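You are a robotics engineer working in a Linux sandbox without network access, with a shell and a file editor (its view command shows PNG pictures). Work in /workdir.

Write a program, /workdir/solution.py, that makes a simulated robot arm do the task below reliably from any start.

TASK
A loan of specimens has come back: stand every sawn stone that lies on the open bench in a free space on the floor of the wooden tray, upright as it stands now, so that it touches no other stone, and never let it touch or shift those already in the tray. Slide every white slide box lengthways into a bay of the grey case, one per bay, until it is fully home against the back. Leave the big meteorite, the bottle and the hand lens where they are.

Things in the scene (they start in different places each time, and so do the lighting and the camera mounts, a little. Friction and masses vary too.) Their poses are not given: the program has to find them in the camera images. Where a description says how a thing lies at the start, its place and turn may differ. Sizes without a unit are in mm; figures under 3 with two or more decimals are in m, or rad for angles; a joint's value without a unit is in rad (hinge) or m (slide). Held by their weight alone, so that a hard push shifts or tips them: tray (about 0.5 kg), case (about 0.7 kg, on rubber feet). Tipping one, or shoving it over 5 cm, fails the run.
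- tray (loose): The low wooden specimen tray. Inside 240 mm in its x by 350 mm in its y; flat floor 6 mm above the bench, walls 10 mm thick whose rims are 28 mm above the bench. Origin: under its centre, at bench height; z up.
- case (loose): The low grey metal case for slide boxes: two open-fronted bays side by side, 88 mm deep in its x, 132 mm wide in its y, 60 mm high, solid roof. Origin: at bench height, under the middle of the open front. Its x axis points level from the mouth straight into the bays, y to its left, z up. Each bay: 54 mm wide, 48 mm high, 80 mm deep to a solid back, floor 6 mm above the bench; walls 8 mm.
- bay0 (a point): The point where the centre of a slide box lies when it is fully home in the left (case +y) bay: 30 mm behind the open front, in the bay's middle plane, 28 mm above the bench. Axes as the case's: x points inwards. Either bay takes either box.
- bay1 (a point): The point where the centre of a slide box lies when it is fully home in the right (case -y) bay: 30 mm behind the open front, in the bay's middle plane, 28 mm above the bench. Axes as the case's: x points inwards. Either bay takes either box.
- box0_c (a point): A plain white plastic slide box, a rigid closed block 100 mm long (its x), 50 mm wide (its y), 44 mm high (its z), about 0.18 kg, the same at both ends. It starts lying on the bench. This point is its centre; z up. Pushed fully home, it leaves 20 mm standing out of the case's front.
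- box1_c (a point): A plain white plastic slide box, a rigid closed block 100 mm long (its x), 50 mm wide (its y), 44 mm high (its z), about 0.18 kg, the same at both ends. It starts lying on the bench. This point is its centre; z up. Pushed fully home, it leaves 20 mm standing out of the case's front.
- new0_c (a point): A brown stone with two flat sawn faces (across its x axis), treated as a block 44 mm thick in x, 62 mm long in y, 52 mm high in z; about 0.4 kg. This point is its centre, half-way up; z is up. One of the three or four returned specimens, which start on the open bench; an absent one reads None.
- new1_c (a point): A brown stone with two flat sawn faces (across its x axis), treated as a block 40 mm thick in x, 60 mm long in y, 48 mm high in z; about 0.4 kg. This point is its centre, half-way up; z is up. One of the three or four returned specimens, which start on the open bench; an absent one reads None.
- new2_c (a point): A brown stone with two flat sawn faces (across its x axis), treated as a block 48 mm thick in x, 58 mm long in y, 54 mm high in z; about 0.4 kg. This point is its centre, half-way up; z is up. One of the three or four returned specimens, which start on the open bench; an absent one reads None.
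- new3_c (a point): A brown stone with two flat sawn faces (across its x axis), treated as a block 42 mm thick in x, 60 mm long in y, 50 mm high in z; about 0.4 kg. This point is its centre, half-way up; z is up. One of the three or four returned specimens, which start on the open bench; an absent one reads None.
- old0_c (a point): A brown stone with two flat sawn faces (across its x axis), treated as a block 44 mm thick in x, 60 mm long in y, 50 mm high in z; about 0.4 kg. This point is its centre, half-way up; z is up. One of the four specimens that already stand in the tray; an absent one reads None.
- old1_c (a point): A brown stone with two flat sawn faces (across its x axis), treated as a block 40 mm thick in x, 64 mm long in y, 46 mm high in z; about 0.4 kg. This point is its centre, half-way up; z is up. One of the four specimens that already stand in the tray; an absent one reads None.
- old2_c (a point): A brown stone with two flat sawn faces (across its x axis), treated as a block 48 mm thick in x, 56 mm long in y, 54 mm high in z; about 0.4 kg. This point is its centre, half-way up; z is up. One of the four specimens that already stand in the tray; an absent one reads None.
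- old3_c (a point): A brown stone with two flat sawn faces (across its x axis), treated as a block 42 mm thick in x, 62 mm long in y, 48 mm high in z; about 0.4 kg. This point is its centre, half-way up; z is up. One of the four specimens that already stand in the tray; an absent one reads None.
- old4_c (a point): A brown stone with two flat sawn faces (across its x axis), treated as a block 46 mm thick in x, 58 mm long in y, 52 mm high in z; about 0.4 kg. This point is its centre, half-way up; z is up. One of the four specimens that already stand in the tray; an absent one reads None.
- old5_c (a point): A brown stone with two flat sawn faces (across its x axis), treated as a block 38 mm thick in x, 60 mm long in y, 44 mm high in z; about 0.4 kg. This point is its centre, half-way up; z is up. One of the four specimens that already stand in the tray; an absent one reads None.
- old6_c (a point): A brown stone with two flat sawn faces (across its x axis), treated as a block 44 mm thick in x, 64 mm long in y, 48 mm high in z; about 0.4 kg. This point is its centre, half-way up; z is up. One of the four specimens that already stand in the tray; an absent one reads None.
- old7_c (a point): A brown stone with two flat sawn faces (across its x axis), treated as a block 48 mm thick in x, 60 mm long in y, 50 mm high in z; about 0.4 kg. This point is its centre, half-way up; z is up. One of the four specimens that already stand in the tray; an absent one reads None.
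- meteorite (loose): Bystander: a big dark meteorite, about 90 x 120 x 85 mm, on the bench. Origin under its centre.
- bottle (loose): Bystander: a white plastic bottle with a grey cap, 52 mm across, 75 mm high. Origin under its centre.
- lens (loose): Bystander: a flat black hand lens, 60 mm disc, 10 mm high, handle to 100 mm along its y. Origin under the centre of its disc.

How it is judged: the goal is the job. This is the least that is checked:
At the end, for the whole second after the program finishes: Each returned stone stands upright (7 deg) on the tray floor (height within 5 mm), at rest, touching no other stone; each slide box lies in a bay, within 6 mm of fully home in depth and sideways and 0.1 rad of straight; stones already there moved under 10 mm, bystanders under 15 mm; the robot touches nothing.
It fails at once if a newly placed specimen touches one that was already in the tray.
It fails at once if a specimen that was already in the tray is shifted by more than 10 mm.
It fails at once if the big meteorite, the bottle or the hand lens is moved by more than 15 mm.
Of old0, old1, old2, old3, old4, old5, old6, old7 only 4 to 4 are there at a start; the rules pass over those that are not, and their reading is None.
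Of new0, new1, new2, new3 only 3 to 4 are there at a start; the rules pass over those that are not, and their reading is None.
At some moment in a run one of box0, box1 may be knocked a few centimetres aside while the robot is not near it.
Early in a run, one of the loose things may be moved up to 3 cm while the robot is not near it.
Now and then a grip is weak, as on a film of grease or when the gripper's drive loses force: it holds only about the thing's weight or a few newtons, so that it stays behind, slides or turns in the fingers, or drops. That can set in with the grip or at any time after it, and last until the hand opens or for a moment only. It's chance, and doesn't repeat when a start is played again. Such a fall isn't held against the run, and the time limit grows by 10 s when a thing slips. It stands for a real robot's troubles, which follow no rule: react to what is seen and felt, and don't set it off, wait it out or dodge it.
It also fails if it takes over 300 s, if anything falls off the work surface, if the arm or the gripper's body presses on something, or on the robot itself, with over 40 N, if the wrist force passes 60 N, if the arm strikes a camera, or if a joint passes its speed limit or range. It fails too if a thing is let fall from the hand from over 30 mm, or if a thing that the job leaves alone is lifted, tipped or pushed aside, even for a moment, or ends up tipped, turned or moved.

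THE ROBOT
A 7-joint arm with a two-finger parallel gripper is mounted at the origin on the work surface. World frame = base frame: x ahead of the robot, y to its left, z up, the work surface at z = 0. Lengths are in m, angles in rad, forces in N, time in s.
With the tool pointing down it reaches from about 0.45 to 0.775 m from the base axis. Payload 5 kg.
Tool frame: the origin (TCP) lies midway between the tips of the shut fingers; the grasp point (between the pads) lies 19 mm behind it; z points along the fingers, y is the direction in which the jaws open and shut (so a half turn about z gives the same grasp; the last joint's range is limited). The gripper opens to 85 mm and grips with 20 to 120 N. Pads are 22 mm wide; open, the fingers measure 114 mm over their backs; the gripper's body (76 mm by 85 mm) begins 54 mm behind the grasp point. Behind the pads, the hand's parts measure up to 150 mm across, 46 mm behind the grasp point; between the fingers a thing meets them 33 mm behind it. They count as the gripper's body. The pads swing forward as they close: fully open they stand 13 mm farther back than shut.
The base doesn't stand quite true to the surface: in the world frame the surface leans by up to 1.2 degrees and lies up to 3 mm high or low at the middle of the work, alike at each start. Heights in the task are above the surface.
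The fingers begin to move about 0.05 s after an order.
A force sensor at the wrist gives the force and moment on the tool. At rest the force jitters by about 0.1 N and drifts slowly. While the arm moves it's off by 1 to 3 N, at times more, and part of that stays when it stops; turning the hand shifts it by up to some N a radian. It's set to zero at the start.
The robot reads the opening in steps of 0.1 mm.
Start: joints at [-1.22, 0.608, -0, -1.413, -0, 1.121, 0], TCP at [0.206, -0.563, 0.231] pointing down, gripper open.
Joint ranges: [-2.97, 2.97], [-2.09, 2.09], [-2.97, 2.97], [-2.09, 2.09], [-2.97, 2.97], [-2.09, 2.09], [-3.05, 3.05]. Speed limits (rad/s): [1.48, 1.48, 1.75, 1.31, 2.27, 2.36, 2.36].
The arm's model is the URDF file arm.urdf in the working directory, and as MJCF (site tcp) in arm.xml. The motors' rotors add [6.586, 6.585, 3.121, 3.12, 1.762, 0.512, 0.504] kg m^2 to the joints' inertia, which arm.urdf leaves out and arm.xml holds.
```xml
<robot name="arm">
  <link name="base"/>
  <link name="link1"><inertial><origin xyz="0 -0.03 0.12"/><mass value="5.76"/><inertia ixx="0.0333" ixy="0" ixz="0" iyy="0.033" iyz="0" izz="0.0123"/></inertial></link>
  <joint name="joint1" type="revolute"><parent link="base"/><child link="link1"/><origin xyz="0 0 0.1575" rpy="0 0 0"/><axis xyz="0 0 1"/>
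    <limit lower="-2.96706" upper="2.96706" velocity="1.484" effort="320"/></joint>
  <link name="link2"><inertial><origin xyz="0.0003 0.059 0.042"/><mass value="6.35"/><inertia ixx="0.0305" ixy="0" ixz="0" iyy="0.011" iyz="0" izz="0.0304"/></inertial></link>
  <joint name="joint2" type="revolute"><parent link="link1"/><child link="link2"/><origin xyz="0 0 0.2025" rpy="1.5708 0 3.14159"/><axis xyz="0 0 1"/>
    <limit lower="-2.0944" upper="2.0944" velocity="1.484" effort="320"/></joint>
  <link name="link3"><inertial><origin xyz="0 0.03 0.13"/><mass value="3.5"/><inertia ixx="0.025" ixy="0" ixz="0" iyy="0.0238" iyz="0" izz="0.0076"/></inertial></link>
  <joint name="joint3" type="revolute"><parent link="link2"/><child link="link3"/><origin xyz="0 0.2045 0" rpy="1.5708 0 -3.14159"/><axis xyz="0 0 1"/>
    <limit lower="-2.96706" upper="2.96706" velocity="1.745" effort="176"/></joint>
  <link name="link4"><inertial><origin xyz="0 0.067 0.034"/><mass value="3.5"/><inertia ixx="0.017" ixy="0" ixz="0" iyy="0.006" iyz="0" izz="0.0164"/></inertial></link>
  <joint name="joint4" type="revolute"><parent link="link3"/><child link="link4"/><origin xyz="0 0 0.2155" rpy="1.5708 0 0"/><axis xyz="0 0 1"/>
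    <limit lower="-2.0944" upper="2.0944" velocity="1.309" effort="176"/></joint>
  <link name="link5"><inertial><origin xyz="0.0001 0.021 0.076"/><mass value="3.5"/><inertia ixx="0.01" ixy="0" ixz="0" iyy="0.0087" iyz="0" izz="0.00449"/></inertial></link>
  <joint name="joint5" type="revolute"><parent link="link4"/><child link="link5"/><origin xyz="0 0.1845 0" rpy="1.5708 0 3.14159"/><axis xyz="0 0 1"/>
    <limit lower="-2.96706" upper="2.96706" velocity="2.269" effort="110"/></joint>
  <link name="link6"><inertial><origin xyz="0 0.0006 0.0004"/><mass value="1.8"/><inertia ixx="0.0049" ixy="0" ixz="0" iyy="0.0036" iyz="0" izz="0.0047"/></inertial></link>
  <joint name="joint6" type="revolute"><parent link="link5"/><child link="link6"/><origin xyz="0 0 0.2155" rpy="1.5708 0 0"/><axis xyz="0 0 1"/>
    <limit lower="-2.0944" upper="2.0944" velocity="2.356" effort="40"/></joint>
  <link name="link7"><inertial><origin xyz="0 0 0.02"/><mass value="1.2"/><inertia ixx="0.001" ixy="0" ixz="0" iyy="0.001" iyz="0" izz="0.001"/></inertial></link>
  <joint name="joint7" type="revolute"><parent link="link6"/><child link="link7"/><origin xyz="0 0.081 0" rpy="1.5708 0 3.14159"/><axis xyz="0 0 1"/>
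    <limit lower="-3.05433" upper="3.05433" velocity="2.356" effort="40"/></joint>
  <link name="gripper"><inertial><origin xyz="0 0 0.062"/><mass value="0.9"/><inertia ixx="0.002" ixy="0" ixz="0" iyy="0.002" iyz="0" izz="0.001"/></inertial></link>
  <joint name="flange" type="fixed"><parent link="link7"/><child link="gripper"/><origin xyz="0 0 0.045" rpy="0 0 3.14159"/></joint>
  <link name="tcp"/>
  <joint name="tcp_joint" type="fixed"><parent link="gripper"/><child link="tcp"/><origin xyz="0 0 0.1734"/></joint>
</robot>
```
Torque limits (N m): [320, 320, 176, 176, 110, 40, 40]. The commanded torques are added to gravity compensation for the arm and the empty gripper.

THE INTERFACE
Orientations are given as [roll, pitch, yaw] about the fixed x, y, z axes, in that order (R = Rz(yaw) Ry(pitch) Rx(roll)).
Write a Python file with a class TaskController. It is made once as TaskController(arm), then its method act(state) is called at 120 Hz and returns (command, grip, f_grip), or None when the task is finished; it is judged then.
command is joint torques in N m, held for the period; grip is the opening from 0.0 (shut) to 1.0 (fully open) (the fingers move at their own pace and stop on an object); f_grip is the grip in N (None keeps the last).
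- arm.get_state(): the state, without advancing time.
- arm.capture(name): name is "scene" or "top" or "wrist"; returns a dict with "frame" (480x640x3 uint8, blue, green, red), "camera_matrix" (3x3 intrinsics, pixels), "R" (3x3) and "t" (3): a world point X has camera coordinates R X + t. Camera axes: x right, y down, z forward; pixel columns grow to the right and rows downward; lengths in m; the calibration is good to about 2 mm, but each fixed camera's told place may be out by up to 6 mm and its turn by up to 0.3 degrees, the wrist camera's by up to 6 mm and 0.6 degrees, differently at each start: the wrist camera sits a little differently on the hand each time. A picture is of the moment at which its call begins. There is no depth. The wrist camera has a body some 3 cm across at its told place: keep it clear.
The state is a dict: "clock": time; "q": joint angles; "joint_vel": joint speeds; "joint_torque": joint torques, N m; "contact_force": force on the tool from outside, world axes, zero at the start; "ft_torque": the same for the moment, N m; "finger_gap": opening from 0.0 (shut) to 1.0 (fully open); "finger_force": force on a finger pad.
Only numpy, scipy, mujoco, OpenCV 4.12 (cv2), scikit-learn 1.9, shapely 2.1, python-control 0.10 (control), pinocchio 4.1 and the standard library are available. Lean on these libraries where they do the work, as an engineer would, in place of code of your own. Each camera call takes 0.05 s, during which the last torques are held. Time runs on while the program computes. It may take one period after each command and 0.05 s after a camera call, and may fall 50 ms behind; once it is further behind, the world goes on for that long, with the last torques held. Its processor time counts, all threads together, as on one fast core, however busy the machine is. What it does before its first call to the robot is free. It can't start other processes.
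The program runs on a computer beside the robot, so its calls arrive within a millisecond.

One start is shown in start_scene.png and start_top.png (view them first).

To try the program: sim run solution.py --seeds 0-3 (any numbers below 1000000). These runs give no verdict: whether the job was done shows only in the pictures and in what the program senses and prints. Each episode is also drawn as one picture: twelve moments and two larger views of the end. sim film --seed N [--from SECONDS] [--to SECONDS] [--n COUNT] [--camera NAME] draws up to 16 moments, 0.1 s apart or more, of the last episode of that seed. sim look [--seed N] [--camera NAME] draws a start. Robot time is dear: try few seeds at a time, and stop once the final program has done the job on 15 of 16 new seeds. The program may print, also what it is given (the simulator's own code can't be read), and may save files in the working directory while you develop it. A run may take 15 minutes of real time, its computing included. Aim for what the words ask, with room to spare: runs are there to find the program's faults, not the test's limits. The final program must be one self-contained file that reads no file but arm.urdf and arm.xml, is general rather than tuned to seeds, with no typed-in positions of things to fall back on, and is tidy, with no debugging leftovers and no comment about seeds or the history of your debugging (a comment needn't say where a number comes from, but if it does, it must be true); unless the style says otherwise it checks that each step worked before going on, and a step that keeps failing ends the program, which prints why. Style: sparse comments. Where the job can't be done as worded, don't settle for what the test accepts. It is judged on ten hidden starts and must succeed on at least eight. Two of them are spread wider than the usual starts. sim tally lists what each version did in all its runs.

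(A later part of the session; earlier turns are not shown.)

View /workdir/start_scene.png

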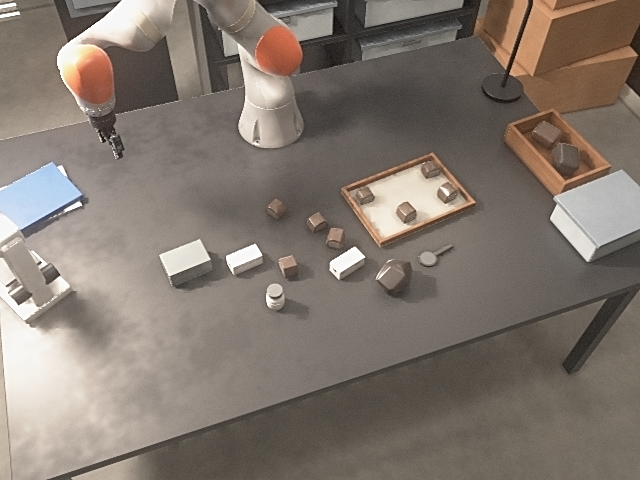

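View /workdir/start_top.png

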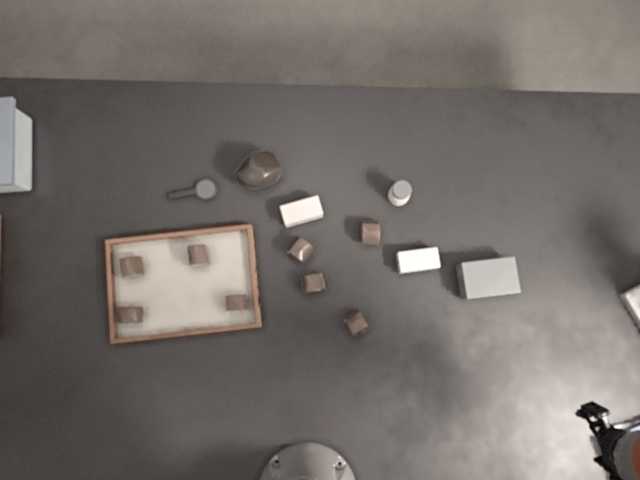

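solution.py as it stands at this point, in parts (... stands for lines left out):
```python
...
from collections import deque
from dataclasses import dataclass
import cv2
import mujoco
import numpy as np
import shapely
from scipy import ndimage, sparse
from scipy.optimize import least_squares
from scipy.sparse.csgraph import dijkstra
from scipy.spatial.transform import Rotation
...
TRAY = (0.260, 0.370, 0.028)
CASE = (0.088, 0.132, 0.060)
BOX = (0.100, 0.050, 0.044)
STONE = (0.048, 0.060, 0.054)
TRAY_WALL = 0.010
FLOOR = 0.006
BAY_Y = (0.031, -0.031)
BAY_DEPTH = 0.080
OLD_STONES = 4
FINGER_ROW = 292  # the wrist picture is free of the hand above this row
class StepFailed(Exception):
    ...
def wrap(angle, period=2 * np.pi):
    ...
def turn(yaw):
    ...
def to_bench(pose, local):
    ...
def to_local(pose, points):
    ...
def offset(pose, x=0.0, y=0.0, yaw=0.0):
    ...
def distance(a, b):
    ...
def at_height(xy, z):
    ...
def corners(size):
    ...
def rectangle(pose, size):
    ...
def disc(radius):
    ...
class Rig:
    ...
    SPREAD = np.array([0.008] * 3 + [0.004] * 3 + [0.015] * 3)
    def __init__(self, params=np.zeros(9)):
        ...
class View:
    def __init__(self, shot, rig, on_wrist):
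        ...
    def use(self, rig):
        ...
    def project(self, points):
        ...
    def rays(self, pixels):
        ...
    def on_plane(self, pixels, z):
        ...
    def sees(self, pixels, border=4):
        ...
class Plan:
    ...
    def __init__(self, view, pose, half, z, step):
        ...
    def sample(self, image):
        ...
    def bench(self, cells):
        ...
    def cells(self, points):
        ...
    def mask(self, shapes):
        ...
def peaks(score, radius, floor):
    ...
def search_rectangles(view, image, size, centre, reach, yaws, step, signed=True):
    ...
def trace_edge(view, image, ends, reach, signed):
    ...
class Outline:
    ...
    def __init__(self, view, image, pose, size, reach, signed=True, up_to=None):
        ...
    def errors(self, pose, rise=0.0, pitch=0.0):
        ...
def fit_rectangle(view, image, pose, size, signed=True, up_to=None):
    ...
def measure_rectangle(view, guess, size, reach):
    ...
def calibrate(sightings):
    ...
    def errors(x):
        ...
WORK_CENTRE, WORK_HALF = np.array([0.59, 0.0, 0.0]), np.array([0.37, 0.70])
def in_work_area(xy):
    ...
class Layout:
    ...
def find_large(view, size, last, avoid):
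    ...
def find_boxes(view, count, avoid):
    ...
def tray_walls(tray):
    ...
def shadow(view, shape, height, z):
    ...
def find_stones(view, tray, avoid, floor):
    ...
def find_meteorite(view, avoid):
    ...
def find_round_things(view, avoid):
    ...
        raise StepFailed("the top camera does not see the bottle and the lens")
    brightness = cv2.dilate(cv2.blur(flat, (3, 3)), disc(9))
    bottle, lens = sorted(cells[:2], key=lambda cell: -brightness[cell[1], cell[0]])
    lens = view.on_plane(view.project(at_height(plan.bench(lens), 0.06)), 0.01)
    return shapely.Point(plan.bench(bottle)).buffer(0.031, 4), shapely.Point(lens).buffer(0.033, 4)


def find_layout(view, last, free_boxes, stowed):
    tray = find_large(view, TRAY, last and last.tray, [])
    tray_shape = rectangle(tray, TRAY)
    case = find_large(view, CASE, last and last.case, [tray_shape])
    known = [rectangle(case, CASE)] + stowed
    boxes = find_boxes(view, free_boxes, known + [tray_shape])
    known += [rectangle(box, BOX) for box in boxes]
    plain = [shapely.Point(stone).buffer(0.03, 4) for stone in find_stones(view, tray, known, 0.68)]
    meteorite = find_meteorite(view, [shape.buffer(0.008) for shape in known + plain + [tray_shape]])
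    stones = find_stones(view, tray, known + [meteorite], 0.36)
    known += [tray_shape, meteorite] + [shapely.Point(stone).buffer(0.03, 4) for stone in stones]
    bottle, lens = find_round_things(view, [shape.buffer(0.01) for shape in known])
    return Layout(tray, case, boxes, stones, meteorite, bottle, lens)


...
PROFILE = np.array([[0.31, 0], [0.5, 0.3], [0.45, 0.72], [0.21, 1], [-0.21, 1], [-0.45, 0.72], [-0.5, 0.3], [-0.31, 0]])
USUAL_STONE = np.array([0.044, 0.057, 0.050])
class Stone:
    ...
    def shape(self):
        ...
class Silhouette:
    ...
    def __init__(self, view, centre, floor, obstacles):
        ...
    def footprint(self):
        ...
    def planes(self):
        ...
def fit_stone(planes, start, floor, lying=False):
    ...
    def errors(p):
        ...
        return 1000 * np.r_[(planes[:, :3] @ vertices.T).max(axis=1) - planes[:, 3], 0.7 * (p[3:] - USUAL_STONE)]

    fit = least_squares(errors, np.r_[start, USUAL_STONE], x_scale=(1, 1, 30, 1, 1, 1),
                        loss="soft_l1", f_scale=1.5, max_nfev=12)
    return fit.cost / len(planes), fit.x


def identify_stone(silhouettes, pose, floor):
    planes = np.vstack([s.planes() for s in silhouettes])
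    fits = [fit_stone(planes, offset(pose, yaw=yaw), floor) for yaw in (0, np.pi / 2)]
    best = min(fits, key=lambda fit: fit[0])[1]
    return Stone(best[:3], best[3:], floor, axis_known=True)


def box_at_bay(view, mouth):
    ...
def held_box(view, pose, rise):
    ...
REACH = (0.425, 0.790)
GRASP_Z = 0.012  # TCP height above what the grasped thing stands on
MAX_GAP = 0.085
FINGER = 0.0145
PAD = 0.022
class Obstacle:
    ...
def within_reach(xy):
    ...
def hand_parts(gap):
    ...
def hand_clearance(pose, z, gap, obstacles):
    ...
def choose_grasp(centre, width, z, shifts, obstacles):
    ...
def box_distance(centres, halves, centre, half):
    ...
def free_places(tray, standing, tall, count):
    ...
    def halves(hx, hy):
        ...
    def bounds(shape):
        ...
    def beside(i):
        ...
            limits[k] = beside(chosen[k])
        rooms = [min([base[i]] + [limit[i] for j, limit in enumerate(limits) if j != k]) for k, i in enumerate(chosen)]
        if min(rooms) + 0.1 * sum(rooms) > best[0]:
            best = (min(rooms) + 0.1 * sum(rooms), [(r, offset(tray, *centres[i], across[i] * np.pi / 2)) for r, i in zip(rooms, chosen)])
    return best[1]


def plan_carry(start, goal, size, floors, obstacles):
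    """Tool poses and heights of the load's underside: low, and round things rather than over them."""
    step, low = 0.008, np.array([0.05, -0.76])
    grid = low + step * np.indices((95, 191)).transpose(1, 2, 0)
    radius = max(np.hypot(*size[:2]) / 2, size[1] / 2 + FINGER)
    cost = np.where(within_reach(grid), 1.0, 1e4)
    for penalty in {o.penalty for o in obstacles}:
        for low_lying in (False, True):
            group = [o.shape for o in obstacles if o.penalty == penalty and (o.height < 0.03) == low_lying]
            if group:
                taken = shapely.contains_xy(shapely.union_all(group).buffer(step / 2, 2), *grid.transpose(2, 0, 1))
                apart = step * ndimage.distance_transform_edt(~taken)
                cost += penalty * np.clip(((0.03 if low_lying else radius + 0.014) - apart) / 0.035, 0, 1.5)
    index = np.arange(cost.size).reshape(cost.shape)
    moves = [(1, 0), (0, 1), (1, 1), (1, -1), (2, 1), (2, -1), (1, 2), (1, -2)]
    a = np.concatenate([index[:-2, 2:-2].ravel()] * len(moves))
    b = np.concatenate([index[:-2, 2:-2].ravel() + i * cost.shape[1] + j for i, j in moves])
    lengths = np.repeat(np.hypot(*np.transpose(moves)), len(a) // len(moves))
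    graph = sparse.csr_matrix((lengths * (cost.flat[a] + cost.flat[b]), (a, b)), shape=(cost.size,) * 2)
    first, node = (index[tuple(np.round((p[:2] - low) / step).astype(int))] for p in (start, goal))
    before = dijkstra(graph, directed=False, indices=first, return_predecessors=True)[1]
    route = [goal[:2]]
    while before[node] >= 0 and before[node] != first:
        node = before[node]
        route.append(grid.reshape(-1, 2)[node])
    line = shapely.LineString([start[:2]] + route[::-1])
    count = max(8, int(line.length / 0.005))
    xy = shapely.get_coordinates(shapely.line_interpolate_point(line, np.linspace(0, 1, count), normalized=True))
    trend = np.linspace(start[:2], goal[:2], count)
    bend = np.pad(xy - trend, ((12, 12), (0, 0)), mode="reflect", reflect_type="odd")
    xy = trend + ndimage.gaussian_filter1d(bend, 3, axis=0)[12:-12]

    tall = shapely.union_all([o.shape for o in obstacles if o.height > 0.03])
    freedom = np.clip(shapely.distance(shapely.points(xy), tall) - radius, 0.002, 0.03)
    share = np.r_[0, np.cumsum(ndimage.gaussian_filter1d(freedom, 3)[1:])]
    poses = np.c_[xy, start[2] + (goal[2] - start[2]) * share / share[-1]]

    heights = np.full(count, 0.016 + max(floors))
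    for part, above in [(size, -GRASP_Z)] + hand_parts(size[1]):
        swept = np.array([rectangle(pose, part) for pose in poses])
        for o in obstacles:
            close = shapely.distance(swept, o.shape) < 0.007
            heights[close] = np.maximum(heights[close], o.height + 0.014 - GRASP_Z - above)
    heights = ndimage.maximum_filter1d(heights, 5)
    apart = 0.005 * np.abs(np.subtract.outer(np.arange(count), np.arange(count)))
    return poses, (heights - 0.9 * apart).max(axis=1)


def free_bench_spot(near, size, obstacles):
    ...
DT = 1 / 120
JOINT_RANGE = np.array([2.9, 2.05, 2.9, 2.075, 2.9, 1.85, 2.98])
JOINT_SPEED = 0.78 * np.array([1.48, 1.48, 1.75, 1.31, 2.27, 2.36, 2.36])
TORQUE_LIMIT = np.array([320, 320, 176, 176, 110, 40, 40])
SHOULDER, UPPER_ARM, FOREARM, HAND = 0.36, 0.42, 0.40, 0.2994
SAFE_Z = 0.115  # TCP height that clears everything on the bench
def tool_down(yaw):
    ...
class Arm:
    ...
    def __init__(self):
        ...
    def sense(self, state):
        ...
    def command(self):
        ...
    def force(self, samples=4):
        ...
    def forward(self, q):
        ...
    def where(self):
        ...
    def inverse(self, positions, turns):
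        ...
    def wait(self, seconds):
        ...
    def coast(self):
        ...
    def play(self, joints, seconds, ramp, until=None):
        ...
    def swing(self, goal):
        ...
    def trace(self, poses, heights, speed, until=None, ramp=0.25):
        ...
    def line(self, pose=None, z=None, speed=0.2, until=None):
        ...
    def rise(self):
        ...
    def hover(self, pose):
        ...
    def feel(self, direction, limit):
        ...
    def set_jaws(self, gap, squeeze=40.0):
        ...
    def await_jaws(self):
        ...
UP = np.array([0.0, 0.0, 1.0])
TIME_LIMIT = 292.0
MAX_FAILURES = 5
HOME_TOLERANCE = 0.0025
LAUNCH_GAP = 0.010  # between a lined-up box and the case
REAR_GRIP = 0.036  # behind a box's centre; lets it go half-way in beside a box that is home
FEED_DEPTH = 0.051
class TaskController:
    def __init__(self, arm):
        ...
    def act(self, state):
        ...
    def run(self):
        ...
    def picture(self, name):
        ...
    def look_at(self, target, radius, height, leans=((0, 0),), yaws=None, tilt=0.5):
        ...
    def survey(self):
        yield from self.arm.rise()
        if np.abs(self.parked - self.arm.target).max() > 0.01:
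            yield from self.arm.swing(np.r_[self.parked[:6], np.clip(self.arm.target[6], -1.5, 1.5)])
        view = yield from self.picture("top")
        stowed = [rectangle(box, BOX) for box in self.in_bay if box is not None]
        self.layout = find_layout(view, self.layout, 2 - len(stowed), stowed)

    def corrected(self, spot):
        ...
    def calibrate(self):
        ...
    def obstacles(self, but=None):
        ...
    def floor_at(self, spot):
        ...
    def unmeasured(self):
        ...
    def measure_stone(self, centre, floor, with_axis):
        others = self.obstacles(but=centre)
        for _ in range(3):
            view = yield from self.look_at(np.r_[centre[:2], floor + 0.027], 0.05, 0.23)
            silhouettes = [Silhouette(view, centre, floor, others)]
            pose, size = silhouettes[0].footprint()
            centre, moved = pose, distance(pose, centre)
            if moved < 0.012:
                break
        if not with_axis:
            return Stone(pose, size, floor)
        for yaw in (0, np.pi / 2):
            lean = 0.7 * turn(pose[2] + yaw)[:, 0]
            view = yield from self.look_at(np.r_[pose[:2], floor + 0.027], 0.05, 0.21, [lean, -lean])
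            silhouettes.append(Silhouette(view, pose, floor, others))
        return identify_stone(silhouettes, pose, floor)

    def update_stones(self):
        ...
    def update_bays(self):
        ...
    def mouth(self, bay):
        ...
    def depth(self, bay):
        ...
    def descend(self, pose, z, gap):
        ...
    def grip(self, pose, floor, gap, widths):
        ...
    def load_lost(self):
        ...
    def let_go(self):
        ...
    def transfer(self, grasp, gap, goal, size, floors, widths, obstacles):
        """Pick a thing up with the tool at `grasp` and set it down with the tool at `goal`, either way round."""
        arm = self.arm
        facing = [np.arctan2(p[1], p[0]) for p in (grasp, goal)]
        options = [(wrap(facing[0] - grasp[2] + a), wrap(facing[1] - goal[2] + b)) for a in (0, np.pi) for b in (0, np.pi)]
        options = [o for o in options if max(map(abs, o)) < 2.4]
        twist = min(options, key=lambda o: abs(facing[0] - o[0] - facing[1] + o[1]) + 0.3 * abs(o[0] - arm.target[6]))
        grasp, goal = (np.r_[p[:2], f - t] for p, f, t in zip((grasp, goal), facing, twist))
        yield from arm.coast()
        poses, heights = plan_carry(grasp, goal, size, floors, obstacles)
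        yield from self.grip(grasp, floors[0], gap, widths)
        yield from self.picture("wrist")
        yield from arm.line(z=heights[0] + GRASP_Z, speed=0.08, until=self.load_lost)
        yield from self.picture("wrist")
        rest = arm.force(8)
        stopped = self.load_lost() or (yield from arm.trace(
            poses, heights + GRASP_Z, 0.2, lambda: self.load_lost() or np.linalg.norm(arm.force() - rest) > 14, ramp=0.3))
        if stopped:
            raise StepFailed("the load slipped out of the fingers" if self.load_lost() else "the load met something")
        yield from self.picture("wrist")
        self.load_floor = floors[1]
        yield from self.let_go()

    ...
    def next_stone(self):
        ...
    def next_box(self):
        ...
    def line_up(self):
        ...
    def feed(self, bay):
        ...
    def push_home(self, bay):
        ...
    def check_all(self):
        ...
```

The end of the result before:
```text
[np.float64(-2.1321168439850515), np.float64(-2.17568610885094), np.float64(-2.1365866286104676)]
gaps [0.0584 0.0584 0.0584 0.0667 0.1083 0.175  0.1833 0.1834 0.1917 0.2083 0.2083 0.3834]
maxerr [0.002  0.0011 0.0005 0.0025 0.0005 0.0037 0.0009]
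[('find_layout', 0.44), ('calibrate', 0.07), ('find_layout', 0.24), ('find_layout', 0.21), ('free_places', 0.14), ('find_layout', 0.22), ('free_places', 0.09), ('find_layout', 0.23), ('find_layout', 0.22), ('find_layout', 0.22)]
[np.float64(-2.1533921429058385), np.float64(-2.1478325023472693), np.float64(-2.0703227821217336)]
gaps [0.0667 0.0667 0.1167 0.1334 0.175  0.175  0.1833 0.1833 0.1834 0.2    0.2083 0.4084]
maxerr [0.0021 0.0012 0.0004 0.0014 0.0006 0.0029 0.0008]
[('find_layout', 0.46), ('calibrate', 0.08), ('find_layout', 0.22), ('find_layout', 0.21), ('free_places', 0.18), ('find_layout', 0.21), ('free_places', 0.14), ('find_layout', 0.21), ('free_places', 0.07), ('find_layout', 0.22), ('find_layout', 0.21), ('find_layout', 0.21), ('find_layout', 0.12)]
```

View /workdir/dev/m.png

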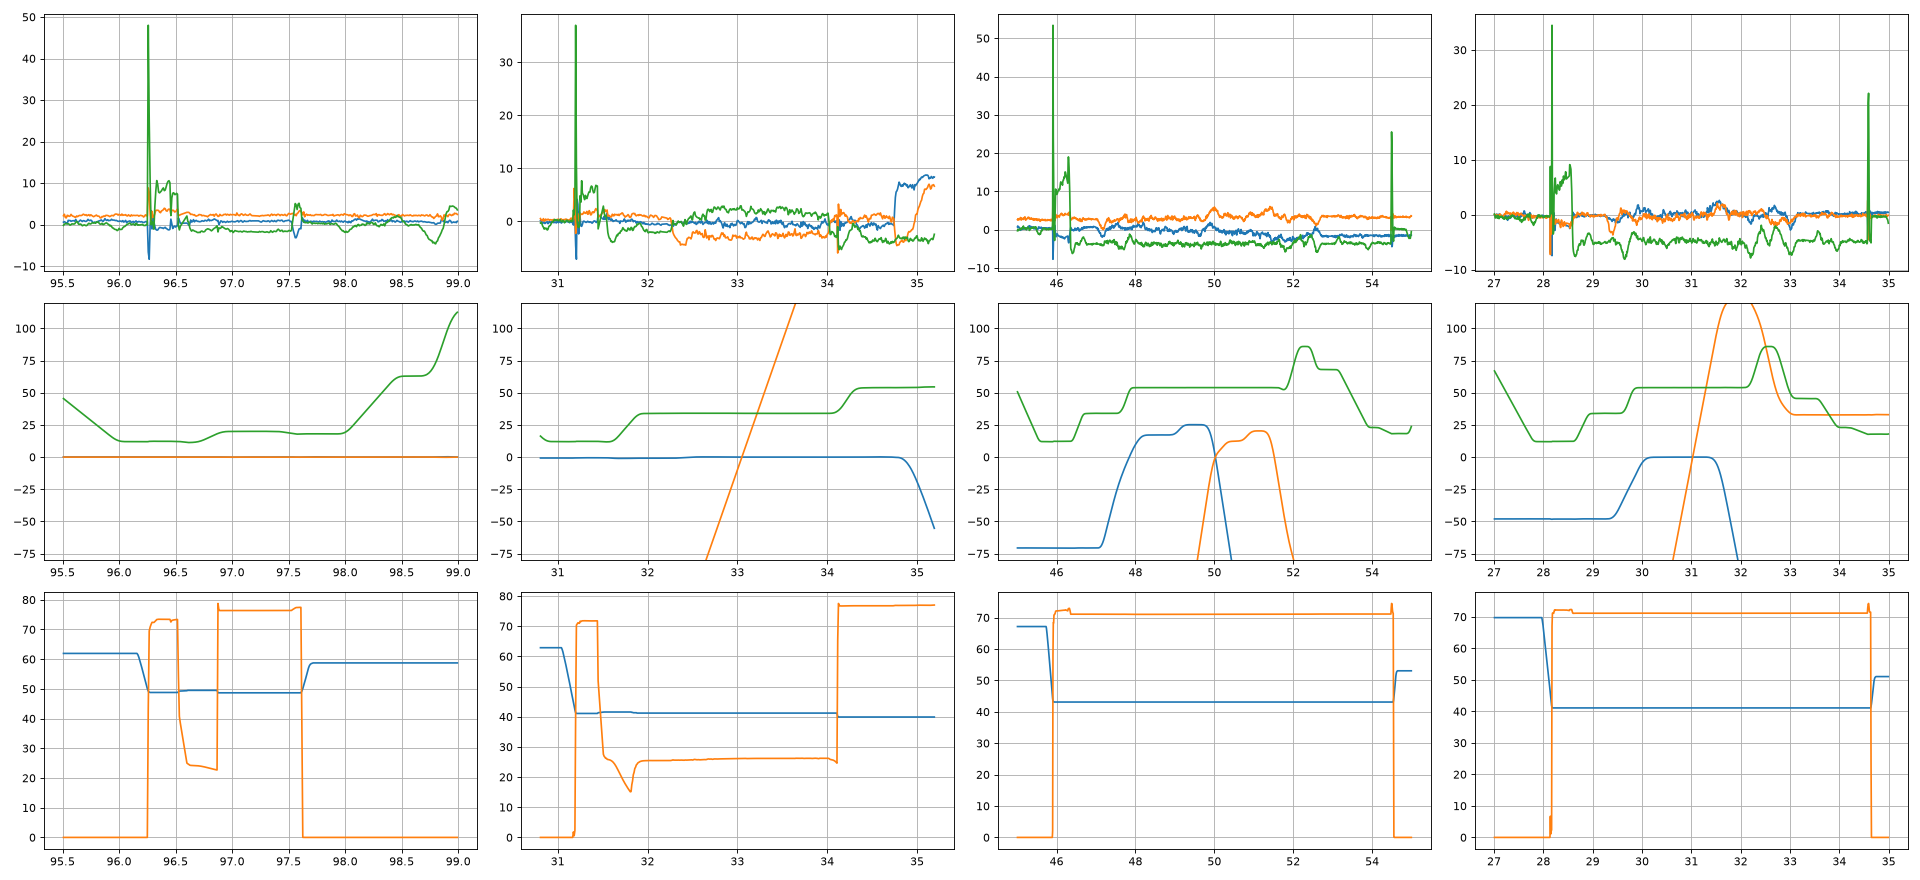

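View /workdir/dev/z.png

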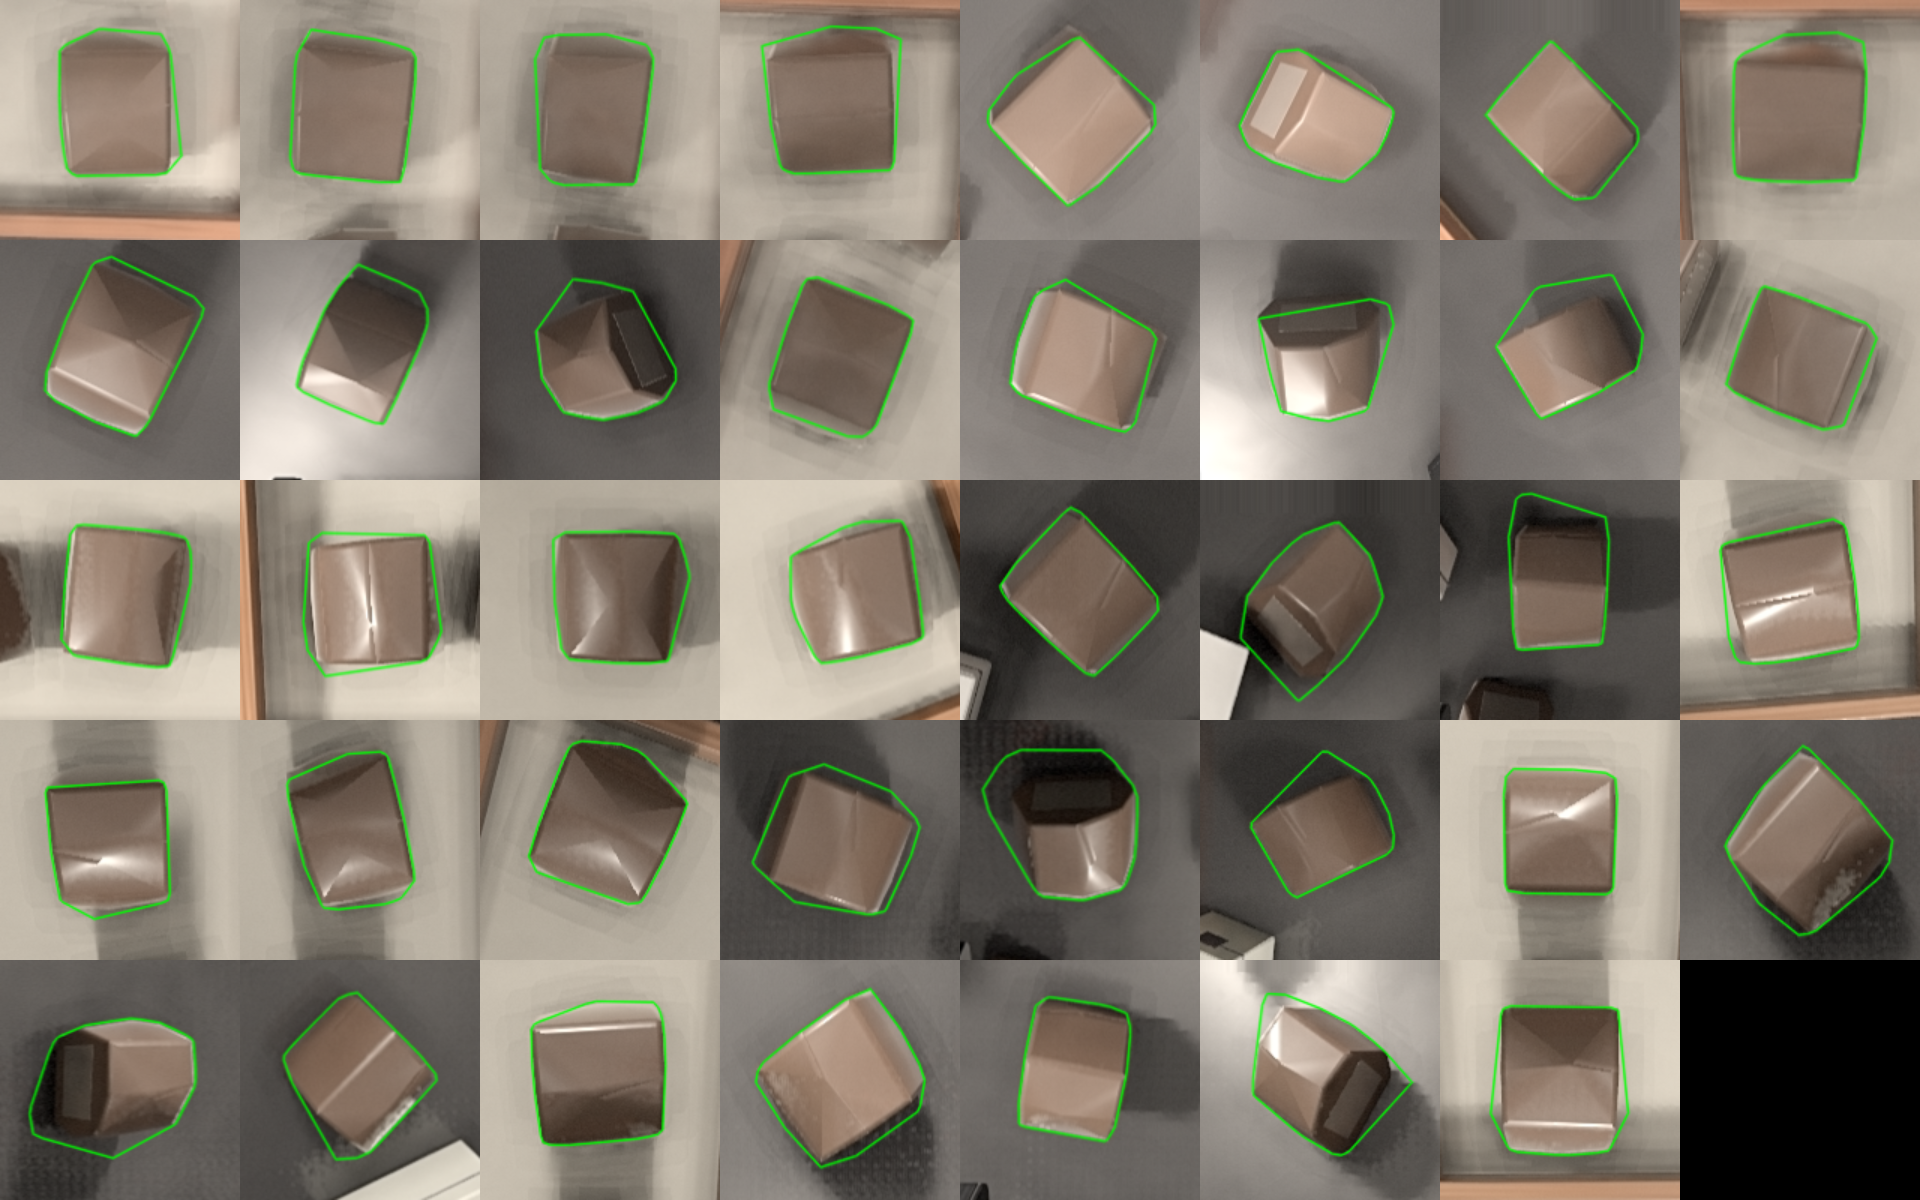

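```bash
cd /workdir; python - <<'E'
exec(open('/workdir/dev/lib.py').read())
import matplotlib; matplotlib.use('Agg'); import matplotlib.pyplot as P
RR=[load(n) for n in('r2030885','r2002878','r2016018')]
def side(v,pose,floor):
    d=to_local(pose,v.centre[:2]); k=int(abs(d[1])>abs(d[0])); p=offset(pose,yaw=k*np.pi/2+(np.pi if d[k]<0 else 0))
    y,z=np.meshgrid(np.arange(-.035,.035,.001),np.arange(.06,-.01,-.001))
    g=v.project(at_height(to_bench(p,np.stack([0*y+.022,y],-1)),z+floor)).astype(np.float32)
    return k,[cv2.remap(i,g,None,cv2.INTER_LINEAR) for i in (v.shot['frame'],v.redness,v.brown)]
vis=lambda r: cv2.applyColorMap(np.clip((r+.05)*255/.4,0,255).astype(np.uint8),cv2.COLORMAP_TURBO)
ims=[]; f,AX=P.subplots(2,4,figsize=(22,9)); AX=iter(AX.ravel()); held=[]
for R in RR:
    prev=None
    for c in R['calls']:
        if c[0]=='find_layout':
            L=c[3]; pts=[L['tray'][:2],L['case'][:2]]+[b[:2] for b in L['boxes']]+list(L['stones'])+[np.array(L[k].centroid.coords[0]) for k in('meteorite','bottle','lens')]
            if prev: print(round(c[1]),[int(1000*min(distance(p,q) for q in prev)) for p in pts])
            prev=pts
        if c[0]=='identify_stone':
            S=c[2][0]; out=[side(view(R,s['view'][1]),c[3]['pose'],0) for s in S[1:]]
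            ims.append(cv2.resize(np.hstack([x for k,(a,b,cc) in sorted(out,key=lambda o:o[0]) for x in (a,vis(b),vis(cc))]),None,fx=2.2,fy=2.2))
        if c[0]=='plan_carry' and c[1]<75:
            a=next(AX)
            for o in c[2][4]: x,y=o['shape'].exterior.xy; a.plot(-np.array(y),x,'k',lw=.8)
            p,h=c[3]; a.scatter(-p[:,1],p[:,0],c=h,vmin=0,vmax=.08,cmap='jet',s=12); a.set_aspect(1)
            for q in p[::12]: x,y=rectangle(q,c[2][2]).exterior.xy; a.plot(-np.array(y),x,'g',lw=.4)
            H=[s for s in R['shots'] if s['clock']>c[1] and s['gap']<.06][:3]
            held.append(np.hstack(([vis(view(R,s['i']).redness)[200:440,240:480] for s in H]*2)[:3]))
P.tight_layout(); P.savefig('dev/m.png',dpi=85); sheet(ims,2); sheet(held,2,'dev/y.png')
E
```

View /workdir/dev/m.png

View /workdir/dev/z.png

View /workdir/dev/y.png

```text
15 [0, 0, 0, 0, 0, 2, 0, 2, 0, 0, 0, 1, 0, 0]
16 [0, 0, 0, 0, 0, 0, 0, 0, 0, 0, 0, 0, 0, 0]
39 [0, 0, 0, 0, 127, 0, 0, 0, 0, 2, 0, 1, 0, 0]
59 [0, 0, 47, 2, 0, 0, 0, 77, 0, 0, 0, 1, 0, 0]
78 [0, 0, 0, 0, 0, 0, 0, 0, 0, 0, 36, 1, 0, 2]
82 [0, 0, 0, 0, 0, 0, 0, 0, 0, 0, 0, 1, 0, 2]
15 [6, 0, 0, 0, 2, 5, 0, 0, 0, 0, 0, 0, 1, 2, 1]
16 [13, 0, 0, 0, 2, 0, 0, 5, 0, 0, 0, 0, 0, 0, 0]
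15 [1, 1, 0, 0, 0, 0, 0, 0, 3, 2, 0, 2, 2, 0]
16 [0, 0, 0, 0, 0, 0, 0, 0, 0, 0, 0, 0, 0, 0]
39 [0, 0, 0, 55, 0, 0, 0, 0, 0, 75, 0, 0, 0, 0]
57 [0, 0, 0, 0, 0, 0, 0, 76, 0, 0, 0, 0, 0, 0]
76 [0, 0, 0, 0, 0, 95, 0, 0, 0, 0, 0, 0, 0, 0]
79 [0, 0, 0, 0, 0, 0, 0, 0, 0, 0, 0, 0, 0, 0]
112 [0, 1, 0, 0, 0, 0, 0, 0, 0, 0, 0, 0, 0]
145 [0, 1, 0, 0, 0, 0, 0, 0, 0, 0, 0, 0]
```

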